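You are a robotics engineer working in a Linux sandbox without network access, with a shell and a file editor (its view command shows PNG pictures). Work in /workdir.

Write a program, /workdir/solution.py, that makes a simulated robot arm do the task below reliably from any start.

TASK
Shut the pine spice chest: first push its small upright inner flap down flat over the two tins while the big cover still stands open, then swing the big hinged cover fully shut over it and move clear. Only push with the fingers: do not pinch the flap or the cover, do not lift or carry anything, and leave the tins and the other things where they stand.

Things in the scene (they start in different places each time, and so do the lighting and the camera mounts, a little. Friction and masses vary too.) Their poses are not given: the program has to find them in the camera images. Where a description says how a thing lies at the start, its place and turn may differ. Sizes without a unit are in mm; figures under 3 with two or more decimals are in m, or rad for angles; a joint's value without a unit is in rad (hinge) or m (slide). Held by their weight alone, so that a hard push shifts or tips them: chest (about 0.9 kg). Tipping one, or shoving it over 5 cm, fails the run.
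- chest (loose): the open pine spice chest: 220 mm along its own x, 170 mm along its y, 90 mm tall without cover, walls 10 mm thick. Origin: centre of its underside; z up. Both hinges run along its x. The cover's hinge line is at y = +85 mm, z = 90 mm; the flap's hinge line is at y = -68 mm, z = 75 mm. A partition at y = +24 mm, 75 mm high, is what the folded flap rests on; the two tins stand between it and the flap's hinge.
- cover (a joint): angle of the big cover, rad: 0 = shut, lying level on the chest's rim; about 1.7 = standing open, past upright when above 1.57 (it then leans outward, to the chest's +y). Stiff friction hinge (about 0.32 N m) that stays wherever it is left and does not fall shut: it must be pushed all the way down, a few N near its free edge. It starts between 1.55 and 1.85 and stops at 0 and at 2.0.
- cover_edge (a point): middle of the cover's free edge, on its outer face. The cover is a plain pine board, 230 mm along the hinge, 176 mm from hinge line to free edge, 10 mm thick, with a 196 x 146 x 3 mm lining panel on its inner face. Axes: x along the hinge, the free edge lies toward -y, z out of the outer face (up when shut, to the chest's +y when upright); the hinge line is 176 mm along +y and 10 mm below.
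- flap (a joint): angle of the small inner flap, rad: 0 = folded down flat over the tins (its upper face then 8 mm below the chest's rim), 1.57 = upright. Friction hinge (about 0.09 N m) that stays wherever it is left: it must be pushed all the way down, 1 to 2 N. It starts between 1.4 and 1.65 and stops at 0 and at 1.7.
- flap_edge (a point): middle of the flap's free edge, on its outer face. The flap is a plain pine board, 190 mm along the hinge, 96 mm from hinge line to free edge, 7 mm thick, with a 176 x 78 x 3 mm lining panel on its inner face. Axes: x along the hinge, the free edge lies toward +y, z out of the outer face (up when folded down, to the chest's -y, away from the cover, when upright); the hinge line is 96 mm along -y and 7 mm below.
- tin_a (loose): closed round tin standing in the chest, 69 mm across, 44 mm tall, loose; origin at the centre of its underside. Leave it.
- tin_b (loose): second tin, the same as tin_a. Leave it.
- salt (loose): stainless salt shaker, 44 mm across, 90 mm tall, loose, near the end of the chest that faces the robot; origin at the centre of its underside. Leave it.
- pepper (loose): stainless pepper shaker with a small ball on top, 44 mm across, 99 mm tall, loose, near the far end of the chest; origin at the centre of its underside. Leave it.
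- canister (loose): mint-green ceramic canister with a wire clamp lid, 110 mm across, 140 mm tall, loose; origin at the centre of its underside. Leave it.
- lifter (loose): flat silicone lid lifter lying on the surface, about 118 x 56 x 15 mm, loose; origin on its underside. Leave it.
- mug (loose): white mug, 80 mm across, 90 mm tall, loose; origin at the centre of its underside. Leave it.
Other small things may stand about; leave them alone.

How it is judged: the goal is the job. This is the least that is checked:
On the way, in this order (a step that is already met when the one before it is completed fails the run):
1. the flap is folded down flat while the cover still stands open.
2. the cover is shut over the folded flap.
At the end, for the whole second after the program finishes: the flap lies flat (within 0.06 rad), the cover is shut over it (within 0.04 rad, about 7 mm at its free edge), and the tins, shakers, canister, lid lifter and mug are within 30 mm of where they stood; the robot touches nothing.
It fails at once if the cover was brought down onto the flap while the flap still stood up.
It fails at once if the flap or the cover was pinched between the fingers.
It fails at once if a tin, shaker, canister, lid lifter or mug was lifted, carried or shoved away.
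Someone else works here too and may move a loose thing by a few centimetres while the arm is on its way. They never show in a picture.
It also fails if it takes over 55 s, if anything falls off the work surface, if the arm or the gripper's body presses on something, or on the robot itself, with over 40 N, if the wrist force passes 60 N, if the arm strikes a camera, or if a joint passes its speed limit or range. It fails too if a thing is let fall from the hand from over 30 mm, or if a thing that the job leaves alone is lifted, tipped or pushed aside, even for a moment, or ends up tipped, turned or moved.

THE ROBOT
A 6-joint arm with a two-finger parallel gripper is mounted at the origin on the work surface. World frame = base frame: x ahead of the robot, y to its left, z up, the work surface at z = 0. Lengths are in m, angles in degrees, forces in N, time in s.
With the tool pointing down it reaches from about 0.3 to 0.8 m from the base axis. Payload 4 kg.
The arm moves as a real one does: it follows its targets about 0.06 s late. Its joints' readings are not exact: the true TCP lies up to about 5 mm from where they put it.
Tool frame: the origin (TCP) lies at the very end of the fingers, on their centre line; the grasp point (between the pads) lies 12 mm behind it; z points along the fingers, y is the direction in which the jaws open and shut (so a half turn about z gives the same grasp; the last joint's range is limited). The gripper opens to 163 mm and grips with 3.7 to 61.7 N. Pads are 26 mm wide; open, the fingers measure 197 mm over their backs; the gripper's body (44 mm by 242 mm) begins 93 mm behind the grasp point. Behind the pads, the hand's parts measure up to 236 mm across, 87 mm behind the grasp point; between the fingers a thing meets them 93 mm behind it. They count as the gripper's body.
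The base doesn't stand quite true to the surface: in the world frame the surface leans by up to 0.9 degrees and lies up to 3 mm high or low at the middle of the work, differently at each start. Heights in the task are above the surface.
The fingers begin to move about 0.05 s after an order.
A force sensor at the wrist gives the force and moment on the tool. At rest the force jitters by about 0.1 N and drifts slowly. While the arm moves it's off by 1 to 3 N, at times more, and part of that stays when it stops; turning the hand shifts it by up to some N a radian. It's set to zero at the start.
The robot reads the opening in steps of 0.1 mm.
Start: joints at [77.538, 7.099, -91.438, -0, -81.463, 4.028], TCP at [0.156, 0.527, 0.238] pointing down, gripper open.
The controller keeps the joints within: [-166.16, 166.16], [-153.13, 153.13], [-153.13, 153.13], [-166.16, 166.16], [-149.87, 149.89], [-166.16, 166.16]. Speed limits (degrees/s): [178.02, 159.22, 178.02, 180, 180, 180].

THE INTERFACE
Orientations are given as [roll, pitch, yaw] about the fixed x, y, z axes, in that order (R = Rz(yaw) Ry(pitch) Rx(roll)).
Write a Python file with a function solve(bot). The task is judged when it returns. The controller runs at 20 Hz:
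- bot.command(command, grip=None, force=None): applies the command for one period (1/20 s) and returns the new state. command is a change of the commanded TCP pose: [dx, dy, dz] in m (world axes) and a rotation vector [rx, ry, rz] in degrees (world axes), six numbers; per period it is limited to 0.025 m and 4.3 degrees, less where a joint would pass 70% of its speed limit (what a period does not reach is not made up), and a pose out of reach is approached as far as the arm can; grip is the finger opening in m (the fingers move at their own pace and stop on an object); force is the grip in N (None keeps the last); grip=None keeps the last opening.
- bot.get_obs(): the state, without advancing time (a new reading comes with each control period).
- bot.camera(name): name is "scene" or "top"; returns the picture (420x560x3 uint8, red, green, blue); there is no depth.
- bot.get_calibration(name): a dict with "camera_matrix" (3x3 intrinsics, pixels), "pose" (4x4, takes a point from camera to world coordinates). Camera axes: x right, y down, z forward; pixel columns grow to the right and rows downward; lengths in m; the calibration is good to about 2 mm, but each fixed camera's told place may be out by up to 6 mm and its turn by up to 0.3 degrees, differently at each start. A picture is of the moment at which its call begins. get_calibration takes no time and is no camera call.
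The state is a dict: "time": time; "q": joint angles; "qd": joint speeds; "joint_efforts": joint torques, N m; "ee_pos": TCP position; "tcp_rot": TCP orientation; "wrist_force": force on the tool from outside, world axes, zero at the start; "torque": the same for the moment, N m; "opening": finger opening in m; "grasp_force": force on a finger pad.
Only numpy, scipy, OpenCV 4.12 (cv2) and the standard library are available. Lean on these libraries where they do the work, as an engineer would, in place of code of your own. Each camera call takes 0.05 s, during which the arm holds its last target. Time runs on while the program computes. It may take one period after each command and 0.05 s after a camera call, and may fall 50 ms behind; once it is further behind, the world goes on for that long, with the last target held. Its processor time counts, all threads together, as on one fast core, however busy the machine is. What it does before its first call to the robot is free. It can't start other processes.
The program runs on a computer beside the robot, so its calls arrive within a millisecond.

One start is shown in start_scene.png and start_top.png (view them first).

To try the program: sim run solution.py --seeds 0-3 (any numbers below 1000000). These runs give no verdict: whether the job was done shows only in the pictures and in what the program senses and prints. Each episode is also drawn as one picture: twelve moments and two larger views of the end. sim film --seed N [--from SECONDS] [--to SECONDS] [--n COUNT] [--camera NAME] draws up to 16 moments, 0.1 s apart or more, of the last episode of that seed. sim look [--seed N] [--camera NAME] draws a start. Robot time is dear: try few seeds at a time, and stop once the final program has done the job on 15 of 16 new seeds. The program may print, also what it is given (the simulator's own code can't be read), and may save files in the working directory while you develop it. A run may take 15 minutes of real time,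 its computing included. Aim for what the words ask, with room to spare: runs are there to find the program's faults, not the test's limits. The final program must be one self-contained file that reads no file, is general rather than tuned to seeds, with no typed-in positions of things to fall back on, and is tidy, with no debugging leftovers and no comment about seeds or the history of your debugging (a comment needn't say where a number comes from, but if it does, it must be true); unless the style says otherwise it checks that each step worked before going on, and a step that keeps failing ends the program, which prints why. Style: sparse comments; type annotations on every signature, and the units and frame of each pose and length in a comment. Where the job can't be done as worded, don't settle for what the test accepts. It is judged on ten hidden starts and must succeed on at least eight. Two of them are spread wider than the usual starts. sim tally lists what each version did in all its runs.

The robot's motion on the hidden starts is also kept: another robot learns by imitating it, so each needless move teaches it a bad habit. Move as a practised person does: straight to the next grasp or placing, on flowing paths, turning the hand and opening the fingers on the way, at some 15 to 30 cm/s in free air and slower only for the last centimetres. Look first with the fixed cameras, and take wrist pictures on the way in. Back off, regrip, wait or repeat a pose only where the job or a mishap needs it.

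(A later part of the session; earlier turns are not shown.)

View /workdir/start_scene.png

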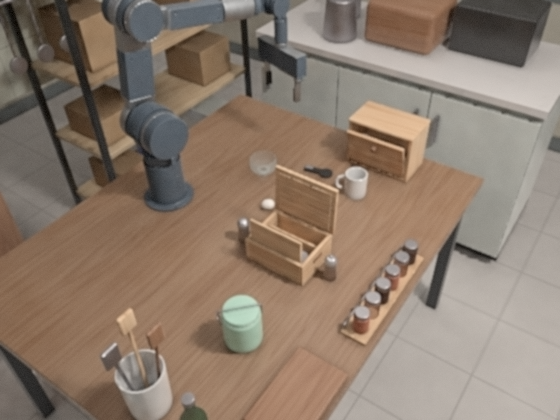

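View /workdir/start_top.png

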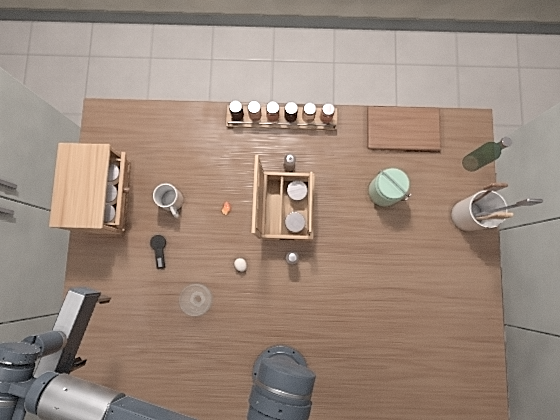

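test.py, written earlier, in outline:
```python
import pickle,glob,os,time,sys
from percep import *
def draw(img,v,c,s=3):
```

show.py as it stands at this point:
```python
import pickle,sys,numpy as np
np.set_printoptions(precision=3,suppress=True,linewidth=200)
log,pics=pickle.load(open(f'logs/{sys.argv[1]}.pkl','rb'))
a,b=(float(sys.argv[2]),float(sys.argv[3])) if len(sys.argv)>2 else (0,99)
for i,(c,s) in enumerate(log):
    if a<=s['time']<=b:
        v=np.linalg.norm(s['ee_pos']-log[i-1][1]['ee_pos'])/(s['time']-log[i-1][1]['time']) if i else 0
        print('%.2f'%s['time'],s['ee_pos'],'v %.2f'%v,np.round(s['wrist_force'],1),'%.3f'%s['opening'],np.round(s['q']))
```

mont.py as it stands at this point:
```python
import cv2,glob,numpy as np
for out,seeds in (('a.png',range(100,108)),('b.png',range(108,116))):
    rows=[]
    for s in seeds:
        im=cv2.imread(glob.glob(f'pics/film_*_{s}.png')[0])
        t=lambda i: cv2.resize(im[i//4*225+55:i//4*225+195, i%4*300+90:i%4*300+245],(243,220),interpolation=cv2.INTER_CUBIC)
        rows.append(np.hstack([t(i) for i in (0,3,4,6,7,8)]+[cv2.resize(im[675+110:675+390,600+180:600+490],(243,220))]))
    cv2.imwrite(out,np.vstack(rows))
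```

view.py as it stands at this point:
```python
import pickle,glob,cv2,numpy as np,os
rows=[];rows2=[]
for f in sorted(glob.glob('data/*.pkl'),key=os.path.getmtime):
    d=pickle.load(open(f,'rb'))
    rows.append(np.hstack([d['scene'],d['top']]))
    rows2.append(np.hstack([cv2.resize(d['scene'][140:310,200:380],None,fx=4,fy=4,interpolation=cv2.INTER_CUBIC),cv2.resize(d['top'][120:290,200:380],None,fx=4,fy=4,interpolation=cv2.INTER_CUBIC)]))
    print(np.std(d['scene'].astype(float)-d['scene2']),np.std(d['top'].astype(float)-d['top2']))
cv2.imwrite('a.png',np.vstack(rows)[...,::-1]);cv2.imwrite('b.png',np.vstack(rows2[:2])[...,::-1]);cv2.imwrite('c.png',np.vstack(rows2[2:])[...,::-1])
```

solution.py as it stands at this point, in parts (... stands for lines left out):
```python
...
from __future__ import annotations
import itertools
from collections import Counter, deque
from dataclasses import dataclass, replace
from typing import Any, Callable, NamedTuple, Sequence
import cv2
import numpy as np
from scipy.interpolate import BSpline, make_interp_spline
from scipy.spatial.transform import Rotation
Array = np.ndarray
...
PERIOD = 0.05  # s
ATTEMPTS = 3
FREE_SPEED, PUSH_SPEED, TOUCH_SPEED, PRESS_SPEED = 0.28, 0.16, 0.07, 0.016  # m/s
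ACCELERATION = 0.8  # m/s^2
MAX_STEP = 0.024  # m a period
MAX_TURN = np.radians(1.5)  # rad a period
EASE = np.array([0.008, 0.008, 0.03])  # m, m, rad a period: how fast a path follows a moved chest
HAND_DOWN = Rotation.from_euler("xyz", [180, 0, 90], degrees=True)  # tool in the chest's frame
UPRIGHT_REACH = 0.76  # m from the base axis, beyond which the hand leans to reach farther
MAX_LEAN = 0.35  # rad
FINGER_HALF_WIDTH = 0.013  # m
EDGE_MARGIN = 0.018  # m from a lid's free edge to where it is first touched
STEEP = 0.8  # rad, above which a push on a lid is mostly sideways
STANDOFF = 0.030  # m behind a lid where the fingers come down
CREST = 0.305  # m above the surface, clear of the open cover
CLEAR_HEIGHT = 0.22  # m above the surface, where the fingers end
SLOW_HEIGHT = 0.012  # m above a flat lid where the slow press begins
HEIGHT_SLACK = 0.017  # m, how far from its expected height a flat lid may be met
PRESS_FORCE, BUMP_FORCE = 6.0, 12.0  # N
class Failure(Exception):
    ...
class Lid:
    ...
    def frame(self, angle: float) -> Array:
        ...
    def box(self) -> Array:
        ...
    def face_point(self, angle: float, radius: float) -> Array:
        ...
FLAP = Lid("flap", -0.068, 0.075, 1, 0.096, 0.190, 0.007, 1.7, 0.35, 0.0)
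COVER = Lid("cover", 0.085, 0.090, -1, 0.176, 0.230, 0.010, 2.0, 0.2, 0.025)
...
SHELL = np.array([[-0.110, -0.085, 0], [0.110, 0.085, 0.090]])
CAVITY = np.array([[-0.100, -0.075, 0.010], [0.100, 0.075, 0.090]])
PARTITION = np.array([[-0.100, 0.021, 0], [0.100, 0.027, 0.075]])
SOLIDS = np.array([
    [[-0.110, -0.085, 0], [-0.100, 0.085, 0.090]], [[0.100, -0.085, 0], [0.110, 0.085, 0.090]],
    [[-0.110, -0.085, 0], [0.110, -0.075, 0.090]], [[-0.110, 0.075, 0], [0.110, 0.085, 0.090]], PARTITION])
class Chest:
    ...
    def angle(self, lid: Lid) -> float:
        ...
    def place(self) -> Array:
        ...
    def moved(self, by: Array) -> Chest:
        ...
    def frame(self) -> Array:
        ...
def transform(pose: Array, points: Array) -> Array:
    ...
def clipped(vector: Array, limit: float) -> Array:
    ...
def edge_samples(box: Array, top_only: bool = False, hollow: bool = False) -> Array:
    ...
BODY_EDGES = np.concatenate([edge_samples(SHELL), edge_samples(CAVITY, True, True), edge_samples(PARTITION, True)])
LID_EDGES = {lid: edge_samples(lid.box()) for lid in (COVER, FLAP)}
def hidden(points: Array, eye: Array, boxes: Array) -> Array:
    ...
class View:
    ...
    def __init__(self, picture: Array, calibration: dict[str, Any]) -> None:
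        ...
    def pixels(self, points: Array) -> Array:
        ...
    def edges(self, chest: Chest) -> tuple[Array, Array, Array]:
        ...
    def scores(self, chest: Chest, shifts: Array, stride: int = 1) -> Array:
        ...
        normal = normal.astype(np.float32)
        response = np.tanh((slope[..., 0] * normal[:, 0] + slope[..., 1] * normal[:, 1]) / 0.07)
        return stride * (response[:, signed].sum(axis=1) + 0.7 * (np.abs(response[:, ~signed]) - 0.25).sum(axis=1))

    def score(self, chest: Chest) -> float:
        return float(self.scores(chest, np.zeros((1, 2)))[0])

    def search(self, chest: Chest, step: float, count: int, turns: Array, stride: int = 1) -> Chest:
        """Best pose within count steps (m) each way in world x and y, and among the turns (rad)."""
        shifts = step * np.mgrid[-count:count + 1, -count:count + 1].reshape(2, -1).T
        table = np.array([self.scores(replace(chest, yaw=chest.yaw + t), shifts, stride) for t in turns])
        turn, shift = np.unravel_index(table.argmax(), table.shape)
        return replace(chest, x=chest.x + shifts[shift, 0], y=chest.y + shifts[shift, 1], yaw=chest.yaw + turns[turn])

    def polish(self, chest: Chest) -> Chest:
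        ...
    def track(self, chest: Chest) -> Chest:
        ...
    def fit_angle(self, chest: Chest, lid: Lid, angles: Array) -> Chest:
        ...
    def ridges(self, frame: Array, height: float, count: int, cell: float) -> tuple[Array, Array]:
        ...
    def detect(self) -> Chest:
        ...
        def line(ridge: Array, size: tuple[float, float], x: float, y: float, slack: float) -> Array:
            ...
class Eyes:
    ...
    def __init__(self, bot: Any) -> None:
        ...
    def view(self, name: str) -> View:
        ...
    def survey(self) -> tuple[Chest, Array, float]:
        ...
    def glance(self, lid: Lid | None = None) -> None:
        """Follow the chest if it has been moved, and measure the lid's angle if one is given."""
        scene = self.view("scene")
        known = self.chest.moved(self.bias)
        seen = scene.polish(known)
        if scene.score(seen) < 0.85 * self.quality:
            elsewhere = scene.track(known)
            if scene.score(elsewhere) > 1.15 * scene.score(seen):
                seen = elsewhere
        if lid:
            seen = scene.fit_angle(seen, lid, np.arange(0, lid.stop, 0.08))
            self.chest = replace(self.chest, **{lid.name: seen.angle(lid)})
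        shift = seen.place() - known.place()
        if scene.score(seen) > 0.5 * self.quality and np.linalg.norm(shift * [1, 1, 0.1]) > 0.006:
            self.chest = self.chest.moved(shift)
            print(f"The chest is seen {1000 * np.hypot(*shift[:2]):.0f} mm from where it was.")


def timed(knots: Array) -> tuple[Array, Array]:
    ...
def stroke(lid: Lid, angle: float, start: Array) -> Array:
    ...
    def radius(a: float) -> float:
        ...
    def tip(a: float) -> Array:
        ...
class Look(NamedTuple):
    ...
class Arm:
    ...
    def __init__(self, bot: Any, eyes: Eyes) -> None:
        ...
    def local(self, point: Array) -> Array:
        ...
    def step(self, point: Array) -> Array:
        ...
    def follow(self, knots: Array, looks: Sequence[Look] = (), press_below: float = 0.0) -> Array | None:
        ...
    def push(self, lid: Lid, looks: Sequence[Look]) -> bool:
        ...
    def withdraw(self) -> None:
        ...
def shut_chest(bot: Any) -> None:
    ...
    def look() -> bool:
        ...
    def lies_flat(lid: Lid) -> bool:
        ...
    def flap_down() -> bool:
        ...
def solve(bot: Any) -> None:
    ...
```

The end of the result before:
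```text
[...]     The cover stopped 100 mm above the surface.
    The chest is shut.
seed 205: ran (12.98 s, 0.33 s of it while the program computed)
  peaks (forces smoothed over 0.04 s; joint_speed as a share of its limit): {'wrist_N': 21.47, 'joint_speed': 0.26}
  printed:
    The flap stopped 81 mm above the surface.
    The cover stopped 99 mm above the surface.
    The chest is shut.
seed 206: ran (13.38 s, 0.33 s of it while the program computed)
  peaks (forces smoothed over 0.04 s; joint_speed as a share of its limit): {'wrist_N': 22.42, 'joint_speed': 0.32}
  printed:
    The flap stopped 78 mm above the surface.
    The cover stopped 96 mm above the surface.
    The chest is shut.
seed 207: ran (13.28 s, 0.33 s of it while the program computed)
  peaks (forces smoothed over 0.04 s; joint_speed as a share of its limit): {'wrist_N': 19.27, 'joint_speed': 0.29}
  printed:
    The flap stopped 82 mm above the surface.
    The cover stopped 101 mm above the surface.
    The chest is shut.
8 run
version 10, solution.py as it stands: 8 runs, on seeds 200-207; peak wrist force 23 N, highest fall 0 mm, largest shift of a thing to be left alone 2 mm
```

```bash
cd /workdir; sim run solution.py --seeds 208-215 | grep -v drawn; sim tally | tail -1; sed -i 's/range(100,108)/range(200,208)/; s/range(108,116)/range(208,216)/' mont.py; python3 mont.py; awk 'length>120' solution.py; grep -n "print\|seed\|tip_on" solution.py
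```

View /workdir/a.png

View /workdir/b.png

```text
seed 208: ran (12.79 s, 0.34 s of it while the program computed)
  peaks (forces smoothed over 0.04 s; joint_speed as a share of its limit): {'wrist_N': 20.55, 'joint_speed': 0.34}
  printed:
    The flap stopped 82 mm above the surface.
    The cover stopped 99 mm above the surface.
    The chest is shut.
seed 209: ran (12.77 s, 0.33 s of it while the program computed)
  peaks (forces smoothed over 0.04 s; joint_speed as a share of its limit): {'wrist_N': 18.07, 'joint_speed': 0.29}
  printed:
    The flap stopped 81 mm above the surface.
    The cover stopped 99 mm above the surface.
    The chest is shut.
seed 210: ran (12.98 s, 0.33 s of it while the program computed)
  peaks (forces smoothed over 0.04 s; joint_speed as a share of its limit): {'wrist_N': 18.09, 'joint_speed': 0.32}
  printed:
    The flap stopped 79 mm above the surface.
    The cover stopped 97 mm above the surface.
    The chest is shut.
seed 211: ran (13.63 s, 0.33 s of it while the program computed)
  peaks (forces smoothed over 0.04 s; joint_speed as a share of its limit): {'wrist_N': 23.9, 'joint_speed': 0.31}
  printed:
    The flap stopped 79 mm above the surface.
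    The cover stopped 97 mm above the surface.
    The chest is shut.
seed 212: ran (12.73 s, 0.33 s of it while the program computed)
  peaks (forces smoothed over 0.04 s; joint_speed as a share of its limit): {'wrist_N': 20.77, 'joint_speed': 0.3}
  printed:
    The flap stopped 83 mm above the surface.
    The cover stopped 101 mm above the surface.
    The chest is shut.
seed 213: ran (12.93 s, 0.33 s of it while the program computed)
  peaks (forces smoothed over 0.04 s; joint_speed as a share of its limit): {'wrist_N': 24.73, 'joint_speed': 0.34}
  printed:
    The flap stopped 81 mm above the surface.
    The cover stopped 99 mm above the surface.
    The chest is shut.
seed 214: ran (16.87 s, 0.32 s of it while the program computed)
  peaks (forces smoothed over 0.04 s; joint_speed as a share of its limit): {'wrist_N': 22.72, 'joint_speed': 0.37}
  printed:
    The flap stopped 81 mm above the surface.
    The cover stopped 99 mm above the surface.
    The cover stopped 99 mm above the surface.
    The chest is shut.
seed 215: ran (13.43 s, 0.33 s of it while the program computed)
  peaks (forces smoothed over 0.04 s; joint_speed as a share of its limit): {'wrist_N': 18.24, 'joint_speed': 0.35}
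  printed:
    The flap stopped 80 mm above the surface.
    The cover stopped 98 mm above the surface.
    The chest is shut.
8 run
version 10, solution.py as it stands: 16 runs, on seeds 200-215; peak wrist force 25 N, highest fall 0 mm, largest shift of a thing to be left alone 8 mm
305:            print(f"The chest is seen {1000 * np.hypot(*shift[:2]):.0f} mm from where it was.")
419:        print(f"The {lid.name} {outcome}.")
470:        print("The chest is shut.")
472:        print(f"Stopped: {failure}.")
```

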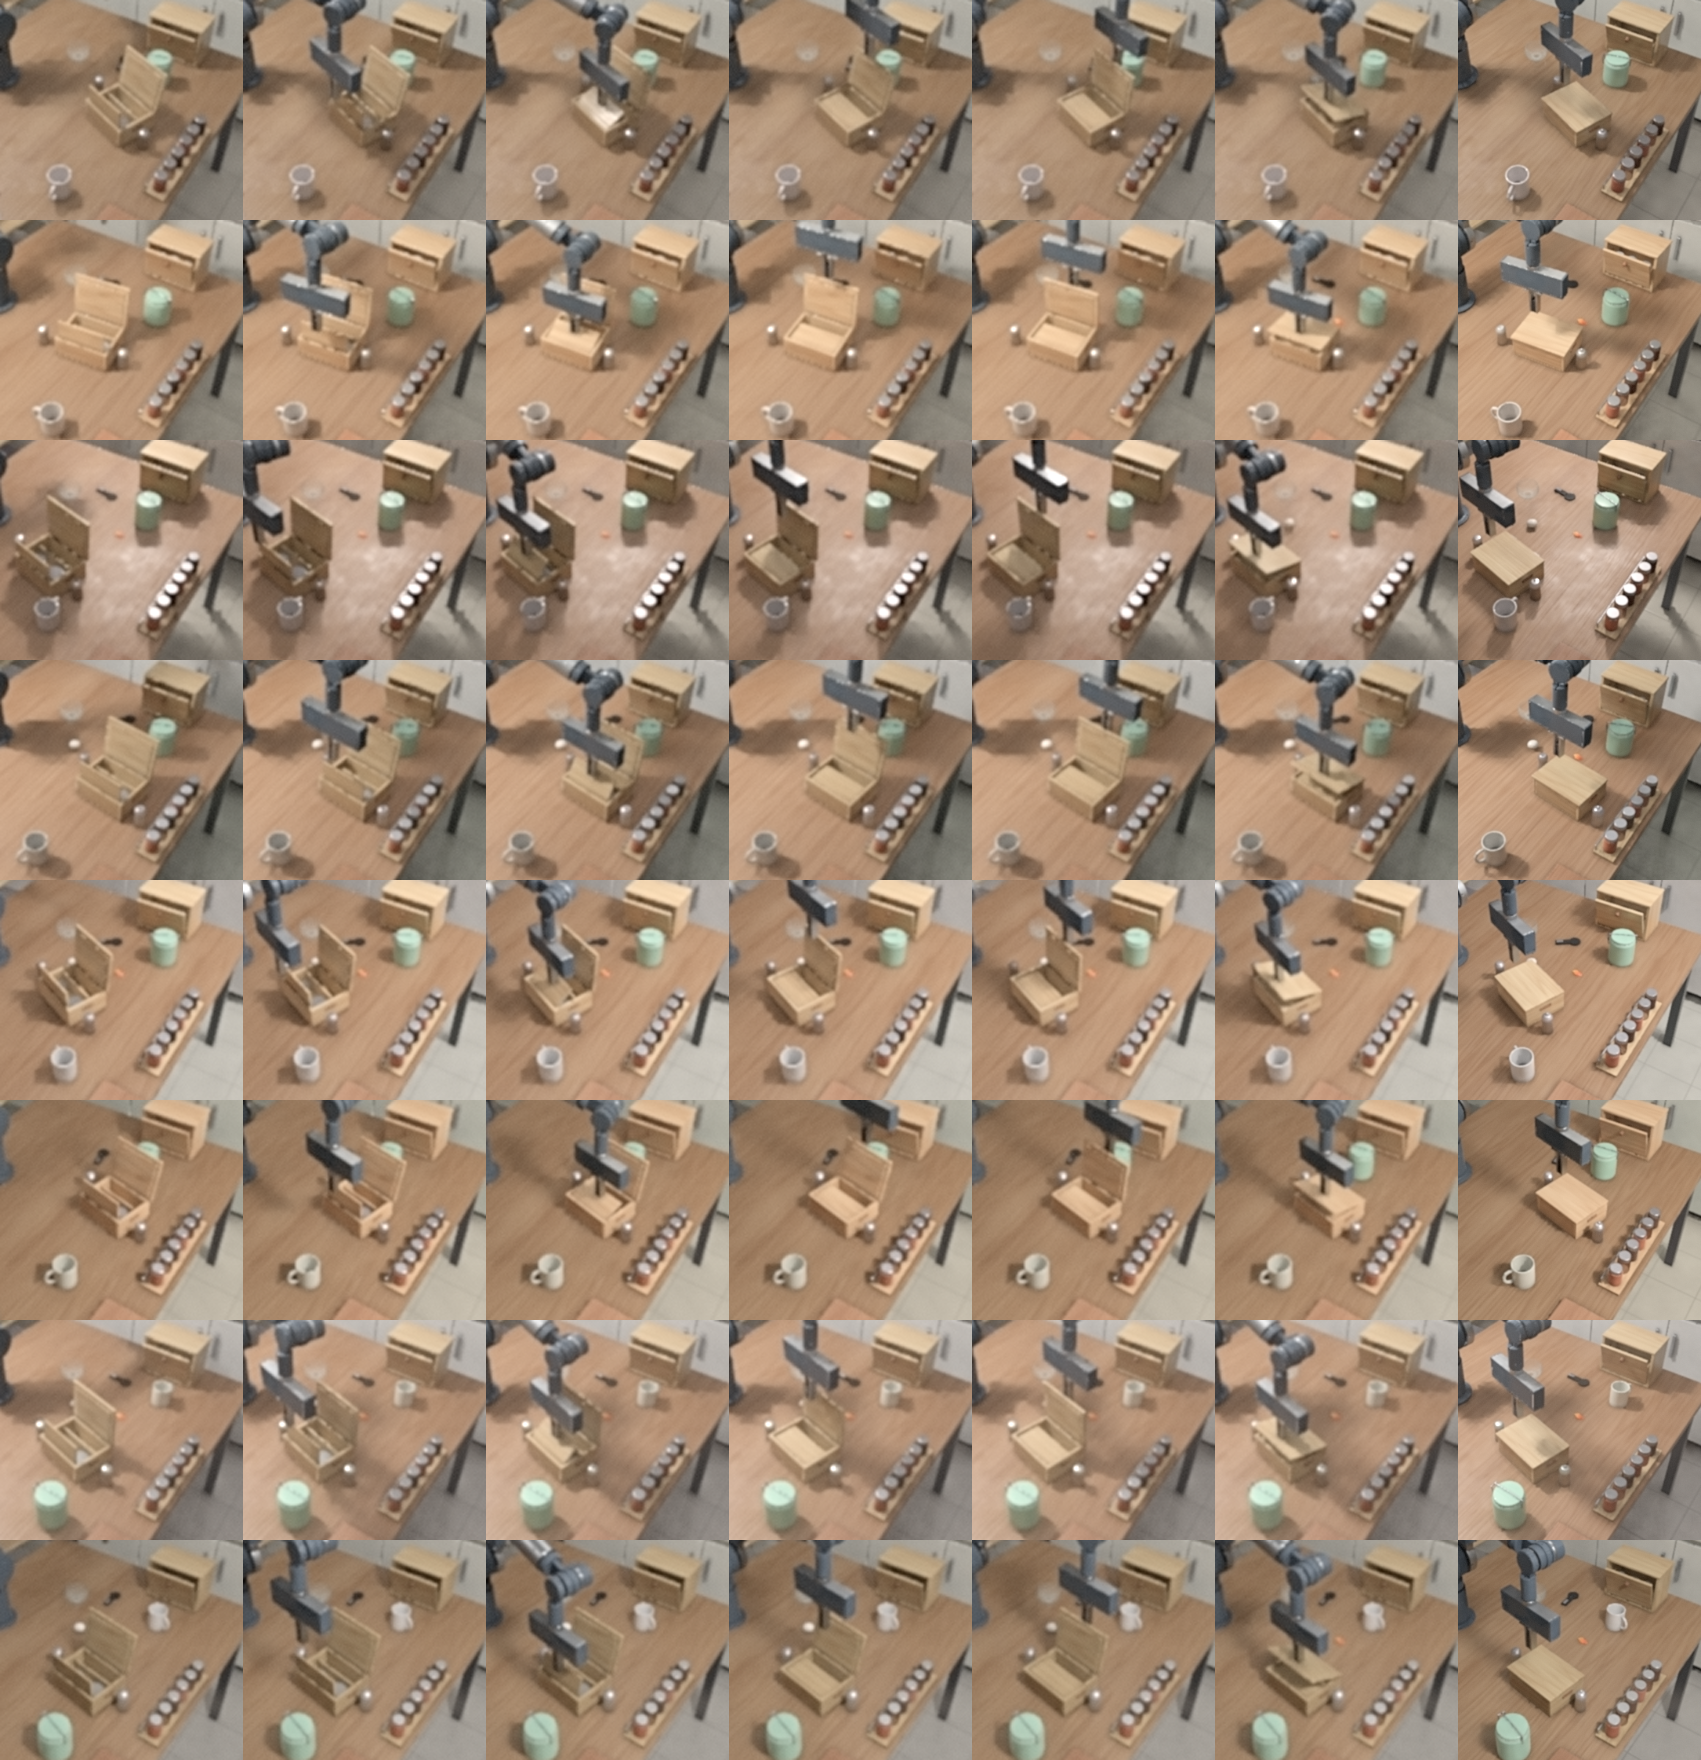

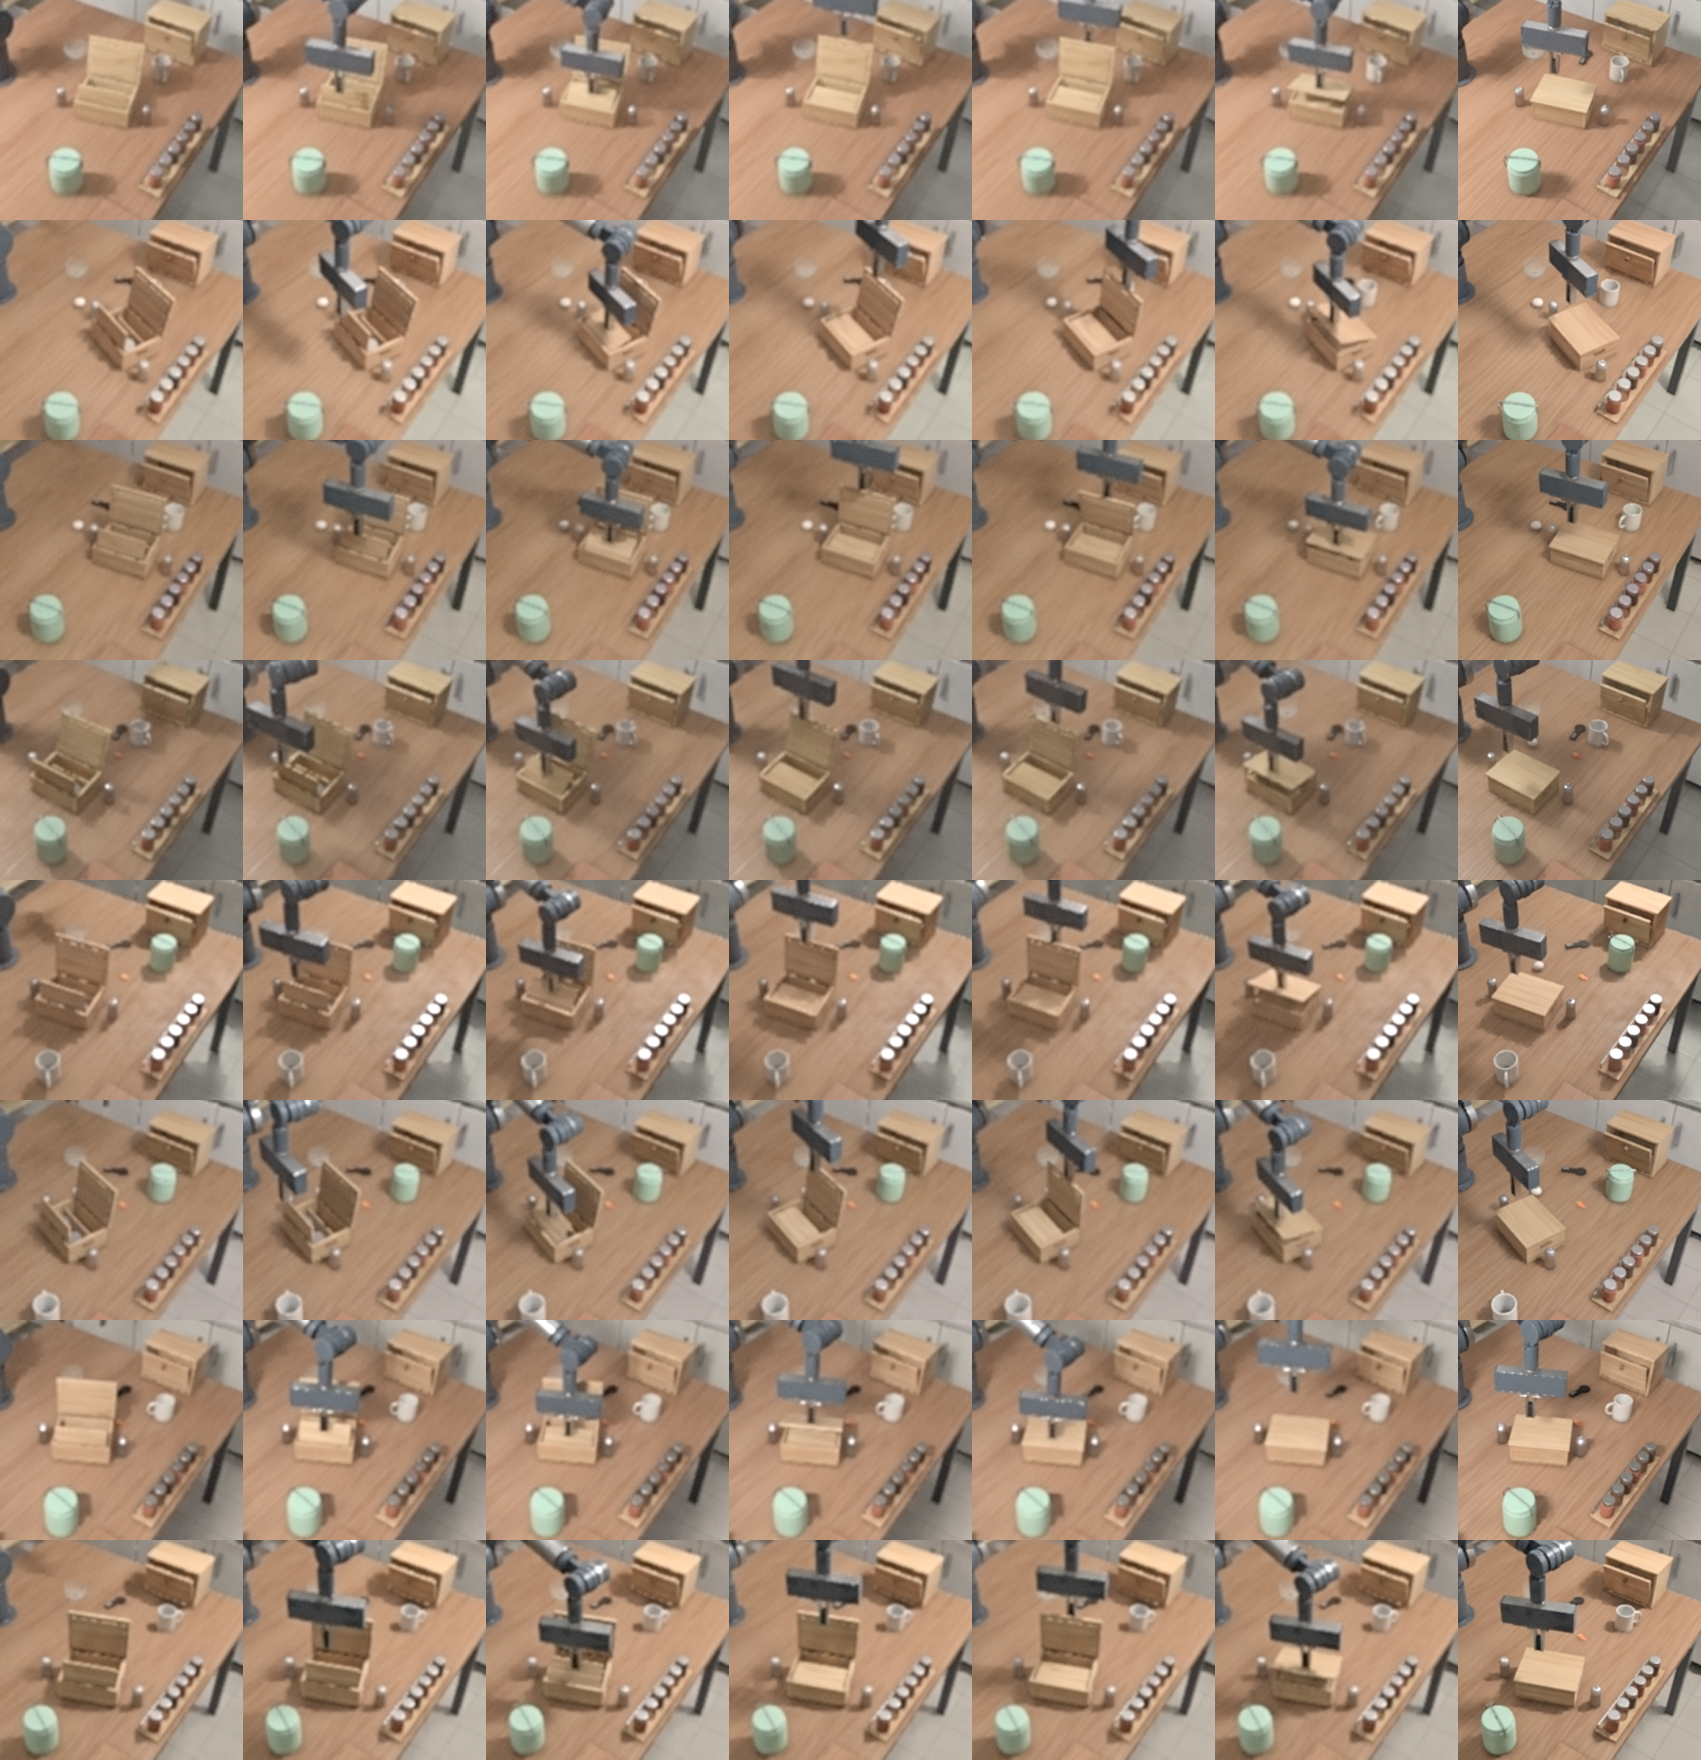

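```bash
cd /workdir; cat solution.py wrap.txt > dev.py; sim run dev.py --seeds 214; sim tally | tail -3; cat > t3.py <<'E'
import pickle,glob,os
from solution import *
np.set_printoptions(precision=0,suppress=True,linewidth=200)
class B:
    def __init__(s,p): s.p=p; s.i=-1
    def camera(s,n): s.i+=1; return s.p[s.i][2]
    def get_calibration(s,n): return s.p[s.i][3]
for f in sorted(glob.glob('logs/*.pkl'),key=os.path.getmtime):
    log,pics=pickle.load(open(f,'rb')); e=Eyes(B(pics)); print(f,len(pics),round(e.quality))
    for i in range(5,len(pics)-1):
        z=pics[i][1]['ee_pos'][2]; t=pics[i][1]['time']
        v=View(pics[i][2],pics[i][3])
        lid=FLAP if i==5 else COVER
        if i==6 or (i>6 and z>.23 and 'f1cac8' not in f): continue
        k=replace(e.chest.moved(e.bias),flap=0.,**({'cover':0.} if lid is COVER else {})); s=v.polish(k)
        print('  %s %.1f'%(lid.name,t),(s.place()-k.place())*[1e3,1e3,57],np.array([v.score(replace(s,**{lid.name:a})) for a in np.arange(0,lid.stop,.08)]))
E
python3 t3.py
```

```text
seed 214: ran (16.97 s, 0.33 s of it while the program computed)
  peaks (forces smoothed over 0.04 s; joint_speed as a share of its limit): {'wrist_N': 22.78, 'joint_speed': 0.37}
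  printed:
    The flap stopped 81 mm above the surface.
    The cover stopped 99 mm above the surface.
    The cover stopped 99 mm above the surface.
    The chest is shut.
    logs/9f0184.pkl
seed 214 drawn, picture: /workdir/pics/film_57_214.png
1 run
version 8, solution.py: 16 runs, on seeds 100-115; peak wrist force 24 N, highest fall 0 mm, largest shift of a thing to be left alone 12 mm
version 9, dev.py: 2 runs, on seeds 111,214; peak wrist force 23 N, highest fall 0 mm, largest shift of a thing to be left alone 9 mm
version 10, solution.py as it stands: 16 runs, on seeds 200-215; peak wrist force 25 N, highest fall 0 mm, largest shift of a thing to be left alone 8 mm
logs/21a611.pkl 10 85
  flap 6.6 [1. 0. 1.] [84. 80. 75. 69. 67. 70. 73. 73. 72. 70. 70. 67. 69. 67. 66. 65. 68. 68. 68. 69. 63. 60.]
  cover 11.5 [1. 1. 1.] [57. 51. 33. 28. 28. 28. 27. 27. 32. 23. 23. 21. 22. 28. 21. 24. 24. 26. 23. 21. 22. 24. 14. 22. 20.]
  cover 11.6 [1. 1. 1.] [58. 52. 33. 28. 28. 28. 28. 27. 33. 24. 23. 22. 22. 28. 21. 24. 24. 26. 23. 21. 22. 24. 15. 22. 21.]
logs/ca65a7.pkl 10 96
  flap 6.7 [-2.  2.  1.] [93. 91. 80. 74. 73. 72. 71. 69. 67. 75. 75. 74. 73. 72. 72. 74. 74. 72. 69. 66. 77. 83.]
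  cover 12.0 [-3.  4.  3.] [63. 57. 48. 49. 47. 47. 47. 51. 38. 37. 28. 28. 27. 25. 31. 28. 17. 27. 28. 27. 25. 25. 25. 24. 25.]
  cover 12.1 [-2.  3.  3.] [63. 58. 46. 46. 45. 45. 45. 49. 38. 35. 27. 27. 25. 23. 27. 27. 15. 25. 26. 25. 23. 23. 23. 22. 22.]
logs/7a92be.pkl 10 85
  flap 7.2 [0. 0. 0.] [81. 79. 72. 64. 64. 64. 65. 66. 66. 62. 62. 61. 62. 61. 62. 60. 54. 61. 63. 69. 71. 71.]
  cover 12.4 [-1.  1. -1.] [62. 56. 44. 42. 39. 39. 35. 37. 34. 41. 40. 32. 30. 40. 23. 31. 30. 28. 32. 33. 34. 33. 33. 31. 33.]
  cover 12.5 [-1.  1. -1.] [63. 56. 44. 42. 39. 40. 35. 37. 34. 41. 41. 32. 31. 41. 23. 32. 31. 28. 33. 34. 34. 34. 33. 31. 33.]
logs/2be21b.pkl 10 104
  flap 6.8 [0. 1. 0.] [91. 85. 79. 69. 66. 66. 66. 67. 66. 68. 69. 72. 69. 68. 77. 75. 71. 73. 70. 72. 75. 74.]
  cover 12.1 [-2.  4.  0.] [66. 60. 43. 41. 41. 38. 38. 43. 39. 38. 39. 41. 41. 36. 33. 31. 33. 35. 33. 32. 34. 36. 36. 35. 34.]
  cover 12.2 [-2.  4.  0.] [66. 59. 42. 41. 41. 38. 38. 43. 39. 38. 39. 41. 41. 36. 32. 31. 33. 35. 33. 31. 34. 36. 36. 35. 34.]
logs/8bdd3c.pkl 10 102
  flap 6.5 [0. 1. 0.] [63. 60. 53. 44. 39. 38. 38. 38. 37. 37. 37. 38. 35. 37. 38. 42. 46. 42. 42. 44. 45. 48.]
  cover 11.2 [2. 1. 0.] [60. 62. 44. 38. 37. 36. 40. 37. 33. 27. 28. 36. 25. 27. 24. 21. 23. 23. 21. 24. 23. 23. 23. 23. 24.]
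  cover 11.3 [2. 1. 0.] [60. 62. 44. 37. 37. 36. 40. 36. 33. 28. 28. 36. 25. 26. 23. 21. 23. 23. 21. 23. 23. 23. 23. 23. 24.]
logs/9b9db4.pkl 10 102
  flap 6.6 [0. 1. 0.] [93. 90. 84. 76. 73. 71. 70. 68. 68. 69. 71. 72. 68. 69. 70. 76. 71. 70. 72. 73. 70. 72.]
  cover 11.3 [0. 3. 1.] [63. 56. 42. 39. 36. 38. 36. 30. 29. 29. 28. 31. 26. 29. 25. 25. 25. 21. 27. 28. 28. 26. 26. 26. 26.]
  cover 11.3 [0. 3. 1.] [63. 56. 42. 39. 36. 37. 37. 29. 29. 29. 28. 31. 27. 29. 25. 24. 25. 20. 27. 28. 28. 26. 26. 26. 26.]
logs/f1cac8.pkl 14 99
  flap 5.3 [-1.  0. -1.] [58. 61. 61. 66. 72. 75. 76. 78. 79. 77. 78. 79. 73. 73. 70. 65. 65. 66. 63. 64. 57. 59.]
  cover 9.2 [ 3. -4.  0.] [51. 50. 35. 32. 30. 32. 34. 38. 50. 45. 49. 48. 50. 48. 48. 47. 45. 51. 47. 46. 51. 48. 52. 70. 55.]
  cover 9.6 [ 3. -4.  0.] [50. 47. 33. 29. 27. 29. 32. 37. 49. 45. 48. 48. 49. 47. 48. 45. 48. 51. 47. 46. 52. 46. 51. 65. 54.]
  cover 12.2 [ 1. -5.  0.] [28. 19.  9. 10. 11. 17. 21. 31. 42. 50. 39. 36. 27. 57. 39. 43. 33. 36. 30. 32. 34. 40. 41. 38. 39.]
  cover 12.3 [ 1. -5.  0.] [27. 19.  9. 10. 11. 17. 20. 31. 42. 50. 39. 35. 26. 56. 38. 42. 31. 35. 30. 32. 32. 40. 40. 38. 39.]
  cover 16.2 [-2. -4. -1.] [56. 53. 40. 37. 34. 33. 34. 36. 32. 28. 36. 32. 29. 35. 22. 26. 23. 25. 20. 28. 24. 28. 28. 26. 27.]
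  cover 16.2 [-1. -4. -1.] [56. 55. 42. 38. 35. 33. 33. 35. 31. 27. 35. 31. 28. 34. 21. 24. 23. 24. 19. 26. 23. 27. 28. 24. 26.]
logs/dec8eb.pkl 10 97
  flap 7.2 [0. 1. 0.] [73. 70. 65. 58. 54. 53. 52. 51. 51. 55. 53. 53. 50. 49. 49. 52. 54. 61. 59. 58. 55. 57.]
  cover 11.6 [ 0. -1. -1.] [53. 42. 38. 34. 37. 33. 33. 30. 34. 30. 33. 35. 30. 31. 27. 32. 30. 29. 28. 31. 28. 29. 28. 28. 28.]
  cover 11.7 [ 0. -1. -1.] [53. 43. 38. 34. 37. 33. 33. 30. 35. 31. 34. 34. 30. 33. 27. 32. 30. 29. 28. 31. 28. 29. 28. 29. 29.]
logs/9f0184.pkl 12 72
  flap 7.0 [-1.  0.  0.] [81. 83. 78. 72. 69. 65. 64. 63. 63. 67. 66. 67. 67. 66. 65. 65. 65. 63. 63. 68. 72. 70.]
  cover 11.5 [ 2.  1. -2.] [56. 54. 53. 51. 49. 51. 57. 54. 50. 38. 29. 24. 29. 24. 26. 29. 27. 30. 30. 31. 31. 31. 30. 31. 31.]
  cover 15.5 [ 3. -1. -2.] [54. 52. 49. 47. 45. 47. 52. 50. 45. 32. 25. 21. 22. 21. 25. 24. 21. 25. 25. 26. 26. 26. 26. 26. 26.]
  cover 15.6 [ 4. -2. -2.] [54. 53. 48. 47. 44. 47. 52. 51. 46. 31. 25. 20. 21. 21. 25. 23. 20. 24. 25. 25. 26. 25. 25. 25. 25.]
```

```bash
cd /workdir; python3 - <<'E'
s=open('solution.py').read()
def rep(a,b):
    global s
    assert s.count(a)==1,a
    s=s.replace(a,b)
rep('''            elsewhere = scene.track(known)
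            if scene.score(elsewhere) > 1.15 * scene.score(seen):
                seen = elsewhere
''','''            seen = scene.choose(seen, scene.track(known))
''')
rep("seen = scene.fit_angle(seen, lid, np.arange(0, lid.stop, 0.08))","seen = scene.choose(seen, scene.fit_angle(seen, lid, np.arange(0, lid.stop, 0.08)))")
rep('''    def search(self''','''    def choose(self, expected: Chest, rival: Chest) -> Chest:
        """The expected state, unless the rival fits clearly better."""
        return rival if self.score(rival) > 1.12 * self.score(expected) else expected

    def search(self''')
open('solution.py','w').write(s)
E
cat > t4.py <<'E'
import pickle,glob,os
from solution import *
from test import draw
class B:
    def __init__(s,d): s.d=d
    def camera(s,n): return s.d[n]
    def get_calibration(s,n): return s.d[n+'_cal']
for f in glob.glob('data/*.pkl'):
    e=Eyes(B(pickle.load(open(f,'rb')))); a=e.chest.flap; e.chest=replace(e.chest,flap=0.); e.glance(FLAP); print('%.2f->%.2f'%(a,e.chest.flap),end='  ')
log,p=pickle.load(open('logs/9f0184.pkl','rb'))
e=Eyes(B({'top':p[0][2],'top_cal':p[0][3],'scene':p[1][2],'scene_cal':p[1][3]})); print('\n',e.chest,e.bias)
ims=[draw(p[0][2],View(*p[0][2:]),e.chest.moved(-e.bias*3/7))]
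k=e.chest.moved(e.bias)
for i,c in ((1,k),(6,replace(k,flap=0)),(7,replace(k,flap=0,cover=0)),(10,replace(k,flap=0,cover=0))): ims.append(draw(p[i][2],View(*p[i][2:]),c))
ims.append(ims[0]*0)
cv2.imwrite('a.png',cv2.resize(np.vstack([np.hstack(ims[:3]),np.hstack(ims[3:])])[...,::-1],None,fx=1.4,fy=1.4))
E
python3 t4.py; python3 show.py 9f0184 7.9 9.7
```

View /workdir/a.png

```text
1.45->1.44  1.60->1.60  1.54->1.52  1.51->1.52  1.45->1.44  1.51->1.52  1.51->1.52  1.48->1.44  1.54->1.52  1.57->1.60  1.45->1.44  1.48->1.44  1.45->1.44  1.45->1.44  
 Chest(x=np.float64(0.5110175088620027), y=np.float64(-0.011221514585255997), yaw=np.float64(0.5183627878423158), cover=1.57, flap=1.6300000000000003) [ 0.0049    -0.0035    -0.0122173]
7.92 [0.445 0.103 0.25 ] v 0.15 [ 0.5 -0.8 -1.3] 0.000 [  18.   -8. -105.    0.  -83. -102.]
7.97 [0.447 0.098 0.247] v 0.12 [ 1.  -1.8  0.2] 0.000 [  17.   -8. -105.    0.  -83. -103.]
8.03 [0.449 0.093 0.245] v 0.12 [ 0.4 -1.2 -0.3] 0.000 [  17.   -7. -105.    0.  -83. -103.]
8.07 [0.452 0.088 0.245] v 0.11 [-2.8 -1.1  0.9] 0.000 [  16.   -7. -105.    0.  -83. -104.]
8.12 [0.455 0.084 0.246] v 0.11 [-1.8  0.9 -2.3] 0.000 [  15.   -7. -104.    0.  -83. -104.]
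8.18 [0.458 0.08  0.246] v 0.10 [-0.5  0.5 -2.7] 0.000 [  15.   -6. -104.    0.  -82. -105.]
8.22 [0.461 0.076 0.246] v 0.10 [-0.4  0.4 -1.8] 0.000 [  14.   -6. -104.    0.  -82. -106.]
8.28 [0.464 0.072 0.246] v 0.10 [-1.8 -0.3  3.1] 0.000 [  14.   -6. -104.    0.  -82. -106.]
8.32 [0.467 0.067 0.245] v 0.12 [-1.3 -0.6  2.7] 0.000 [  13.   -6. -103.    0.  -82. -107.]
8.38 [0.47  0.061 0.244] v 0.14 [-0.8 -0.8  1.8] 0.000 [  12.   -5. -103.    0.  -82. -108.]
8.43 [0.474 0.055 0.242] v 0.16 [-0.6 -0.2  2.1] 0.000 [  11.   -5. -103.    0.  -82. -109.]
8.47 [0.478 0.048 0.239] v 0.17 [0.7 0.1 2.1] 0.000 [  10.   -4. -103.    0.  -81. -109.]
8.53 [0.482 0.041 0.236] v 0.17 [0.1 0.  3.1] 0.000 [   9.   -3. -103.    0.  -81. -110.]
8.57 [0.485 0.035 0.232] v 0.17 [-0.2 -0.4  3.4] 0.000 [   9.   -3. -102.    0.  -80. -111.]
8.62 [0.489 0.028 0.228] v 0.16 [-1.1 -1.4  1.7] 0.000 [   8.   -2. -102.    0.  -80. -112.]
8.68 [0.492 0.023 0.223] v 0.16 [-0.  -1.4  2. ] 0.000 [   7.   -2. -102.    0.  -79. -113.]
8.72 [0.495 0.017 0.219] v 0.16 [ 0.8 -0.3  3.1] 0.000 [   6.   -1. -102.    0.  -79. -113.]
8.78 [0.498 0.011 0.214] v 0.16 [ 0.2 -0.9  3.7] 0.000 [   6.   -0. -102.    0.  -78. -114.]
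8.82 [0.501 0.006 0.209] v 0.16 [-0.  -0.7  2.2] 0.000 [   5.    0. -102.    0.  -78. -115.]
8.88 [0.504 0.001 0.203] v 0.16 [ 0.7 -1.7  3. ] 0.000 [   5.    1. -102.    0.  -77. -115.]
8.93 [ 0.507 -0.004  0.197] v 0.16 [-0.2 -1.4  2.5] 0.000 [   4.    2. -102.    0.  -76. -116.]
8.97 [ 0.509 -0.008  0.192] v 0.16 [-0.2 -0.   1.5] 0.000 [   3.    2. -102.    0.  -76. -116.]
9.03 [ 0.512 -0.013  0.186] v 0.16 [ 0.6 -1.4  2.4] 0.000 [   3.    3. -102.    0.  -75. -117.]
9.07 [ 0.515 -0.018  0.18 ] v 0.16 [-1.4 -0.6  2.1] 0.000 [   2.    4. -102.    0.  -74. -117.]
9.12 [ 0.517 -0.022  0.174] v 0.16 [ 0.1 -1.5  1.5] 0.000 [   2.    4. -102.    0.  -74. -118.]
9.18 [ 0.52  -0.026  0.167] v 0.16 [-1.4 -1.1  3.2] 0.000 [   1.    5. -102.    0.  -73. -118.]
9.22 [ 0.522 -0.03   0.161] v 0.15 [-2.2 -0.9  0.8] 0.000 [   1.    6. -102.    0.  -72. -119.]
9.28 [ 0.525 -0.033  0.155] v 0.15 [-1.5 -0.5  1.6] 0.000 [   1.    6. -102.    0.  -72. -119.]
9.32 [ 0.527 -0.036  0.148] v 0.15 [-1.  -1.   1.1] 0.000 [   0.    7. -102.    0.  -71. -119.]
9.38 [ 0.529 -0.039  0.141] v 0.16 [-0.  -3.1  1.3] 0.000 [  -0.    8. -102.    0.  -70. -120.]
9.43 [ 0.53  -0.041  0.134] v 0.15 [ 1.  -3.6  2.5] 0.000 [  -0.    8. -102.    0.  -69. -120.]
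9.47 [ 0.53  -0.043  0.127] v 0.14 [ 1.1 -1.6  2.6] 0.000 [  -0.    9. -103.    0.  -68. -120.]
9.53 [ 0.53  -0.044  0.121] v 0.12 [ 1.3 -1.7  0.9] 0.000 [  -1.    9. -103.    0.  -68. -120.]
9.57 [ 0.53  -0.044  0.117] v 0.09 [ 1.4 -2.2  0.8] 0.000 [  -1.   10. -103.    0.  -68. -120.]
9.62 [ 0.53  -0.045  0.114] v 0.06 [ 1.8 -1.4  0.4] 0.000 [  -1.   10. -103.    0.  -67. -120.]
9.68 [ 0.53  -0.045  0.112] v 0.03 [ 1.1 -1.2  0.8] 0.000 [  -1.   10. -103.    0.  -67. -120.]
```

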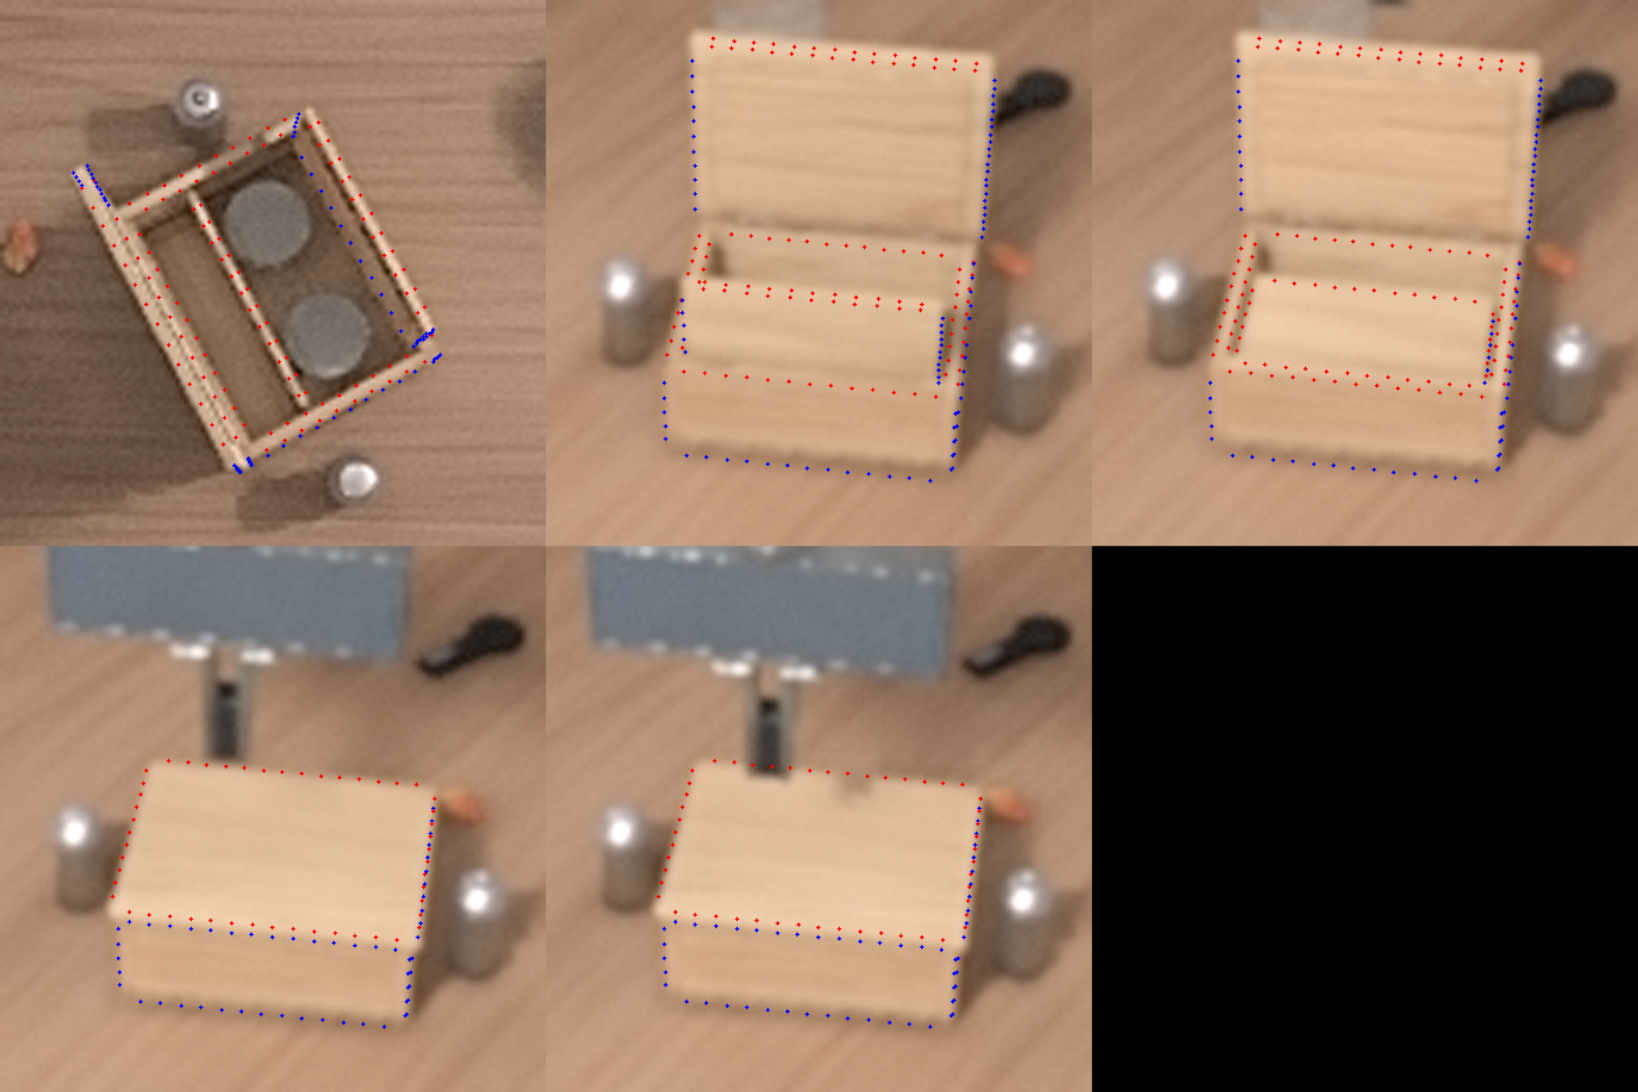

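```bash
cd /workdir; python3 - <<'E'
import pickle,cv2,numpy as np
log,p=pickle.load(open('logs/9f0184.pkl','rb'))
r=[]
for a,b in ((p[0][2],p[-1][2]),(p[1][2],p[-2][2])):
    d=cv2.absdiff(cv2.GaussianBlur(a,(0,0),1),cv2.GaussianBlur(b,(0,0),1)); r.append(np.hstack([a,b,np.clip(d*4.,0,255).astype('uint8')]))
cv2.imwrite('a.png',np.vstack(r)[...,::-1])
E
sim run solution.py --seeds 214; sim tally | tail -1
```

View /workdir/a.png

```text
seed 214: ran (12.87 s, 0.32 s of it while the program computed)
  peaks (forces smoothed over 0.04 s; joint_speed as a share of its limit): {'wrist_N': 22.72, 'joint_speed': 0.37}
  printed:
    The flap stopped 81 mm above the surface.
    The cover stopped 99 mm above the surface.
    The chest is shut.
seed 214 drawn, picture: /workdir/pics/film_58_214.png
1 run
version 11, solution.py as it stands: 1 runs, on seeds 214; peak wrist force 23 N, highest fall 0 mm, largest shift of a thing to be left alone 8 mm
```

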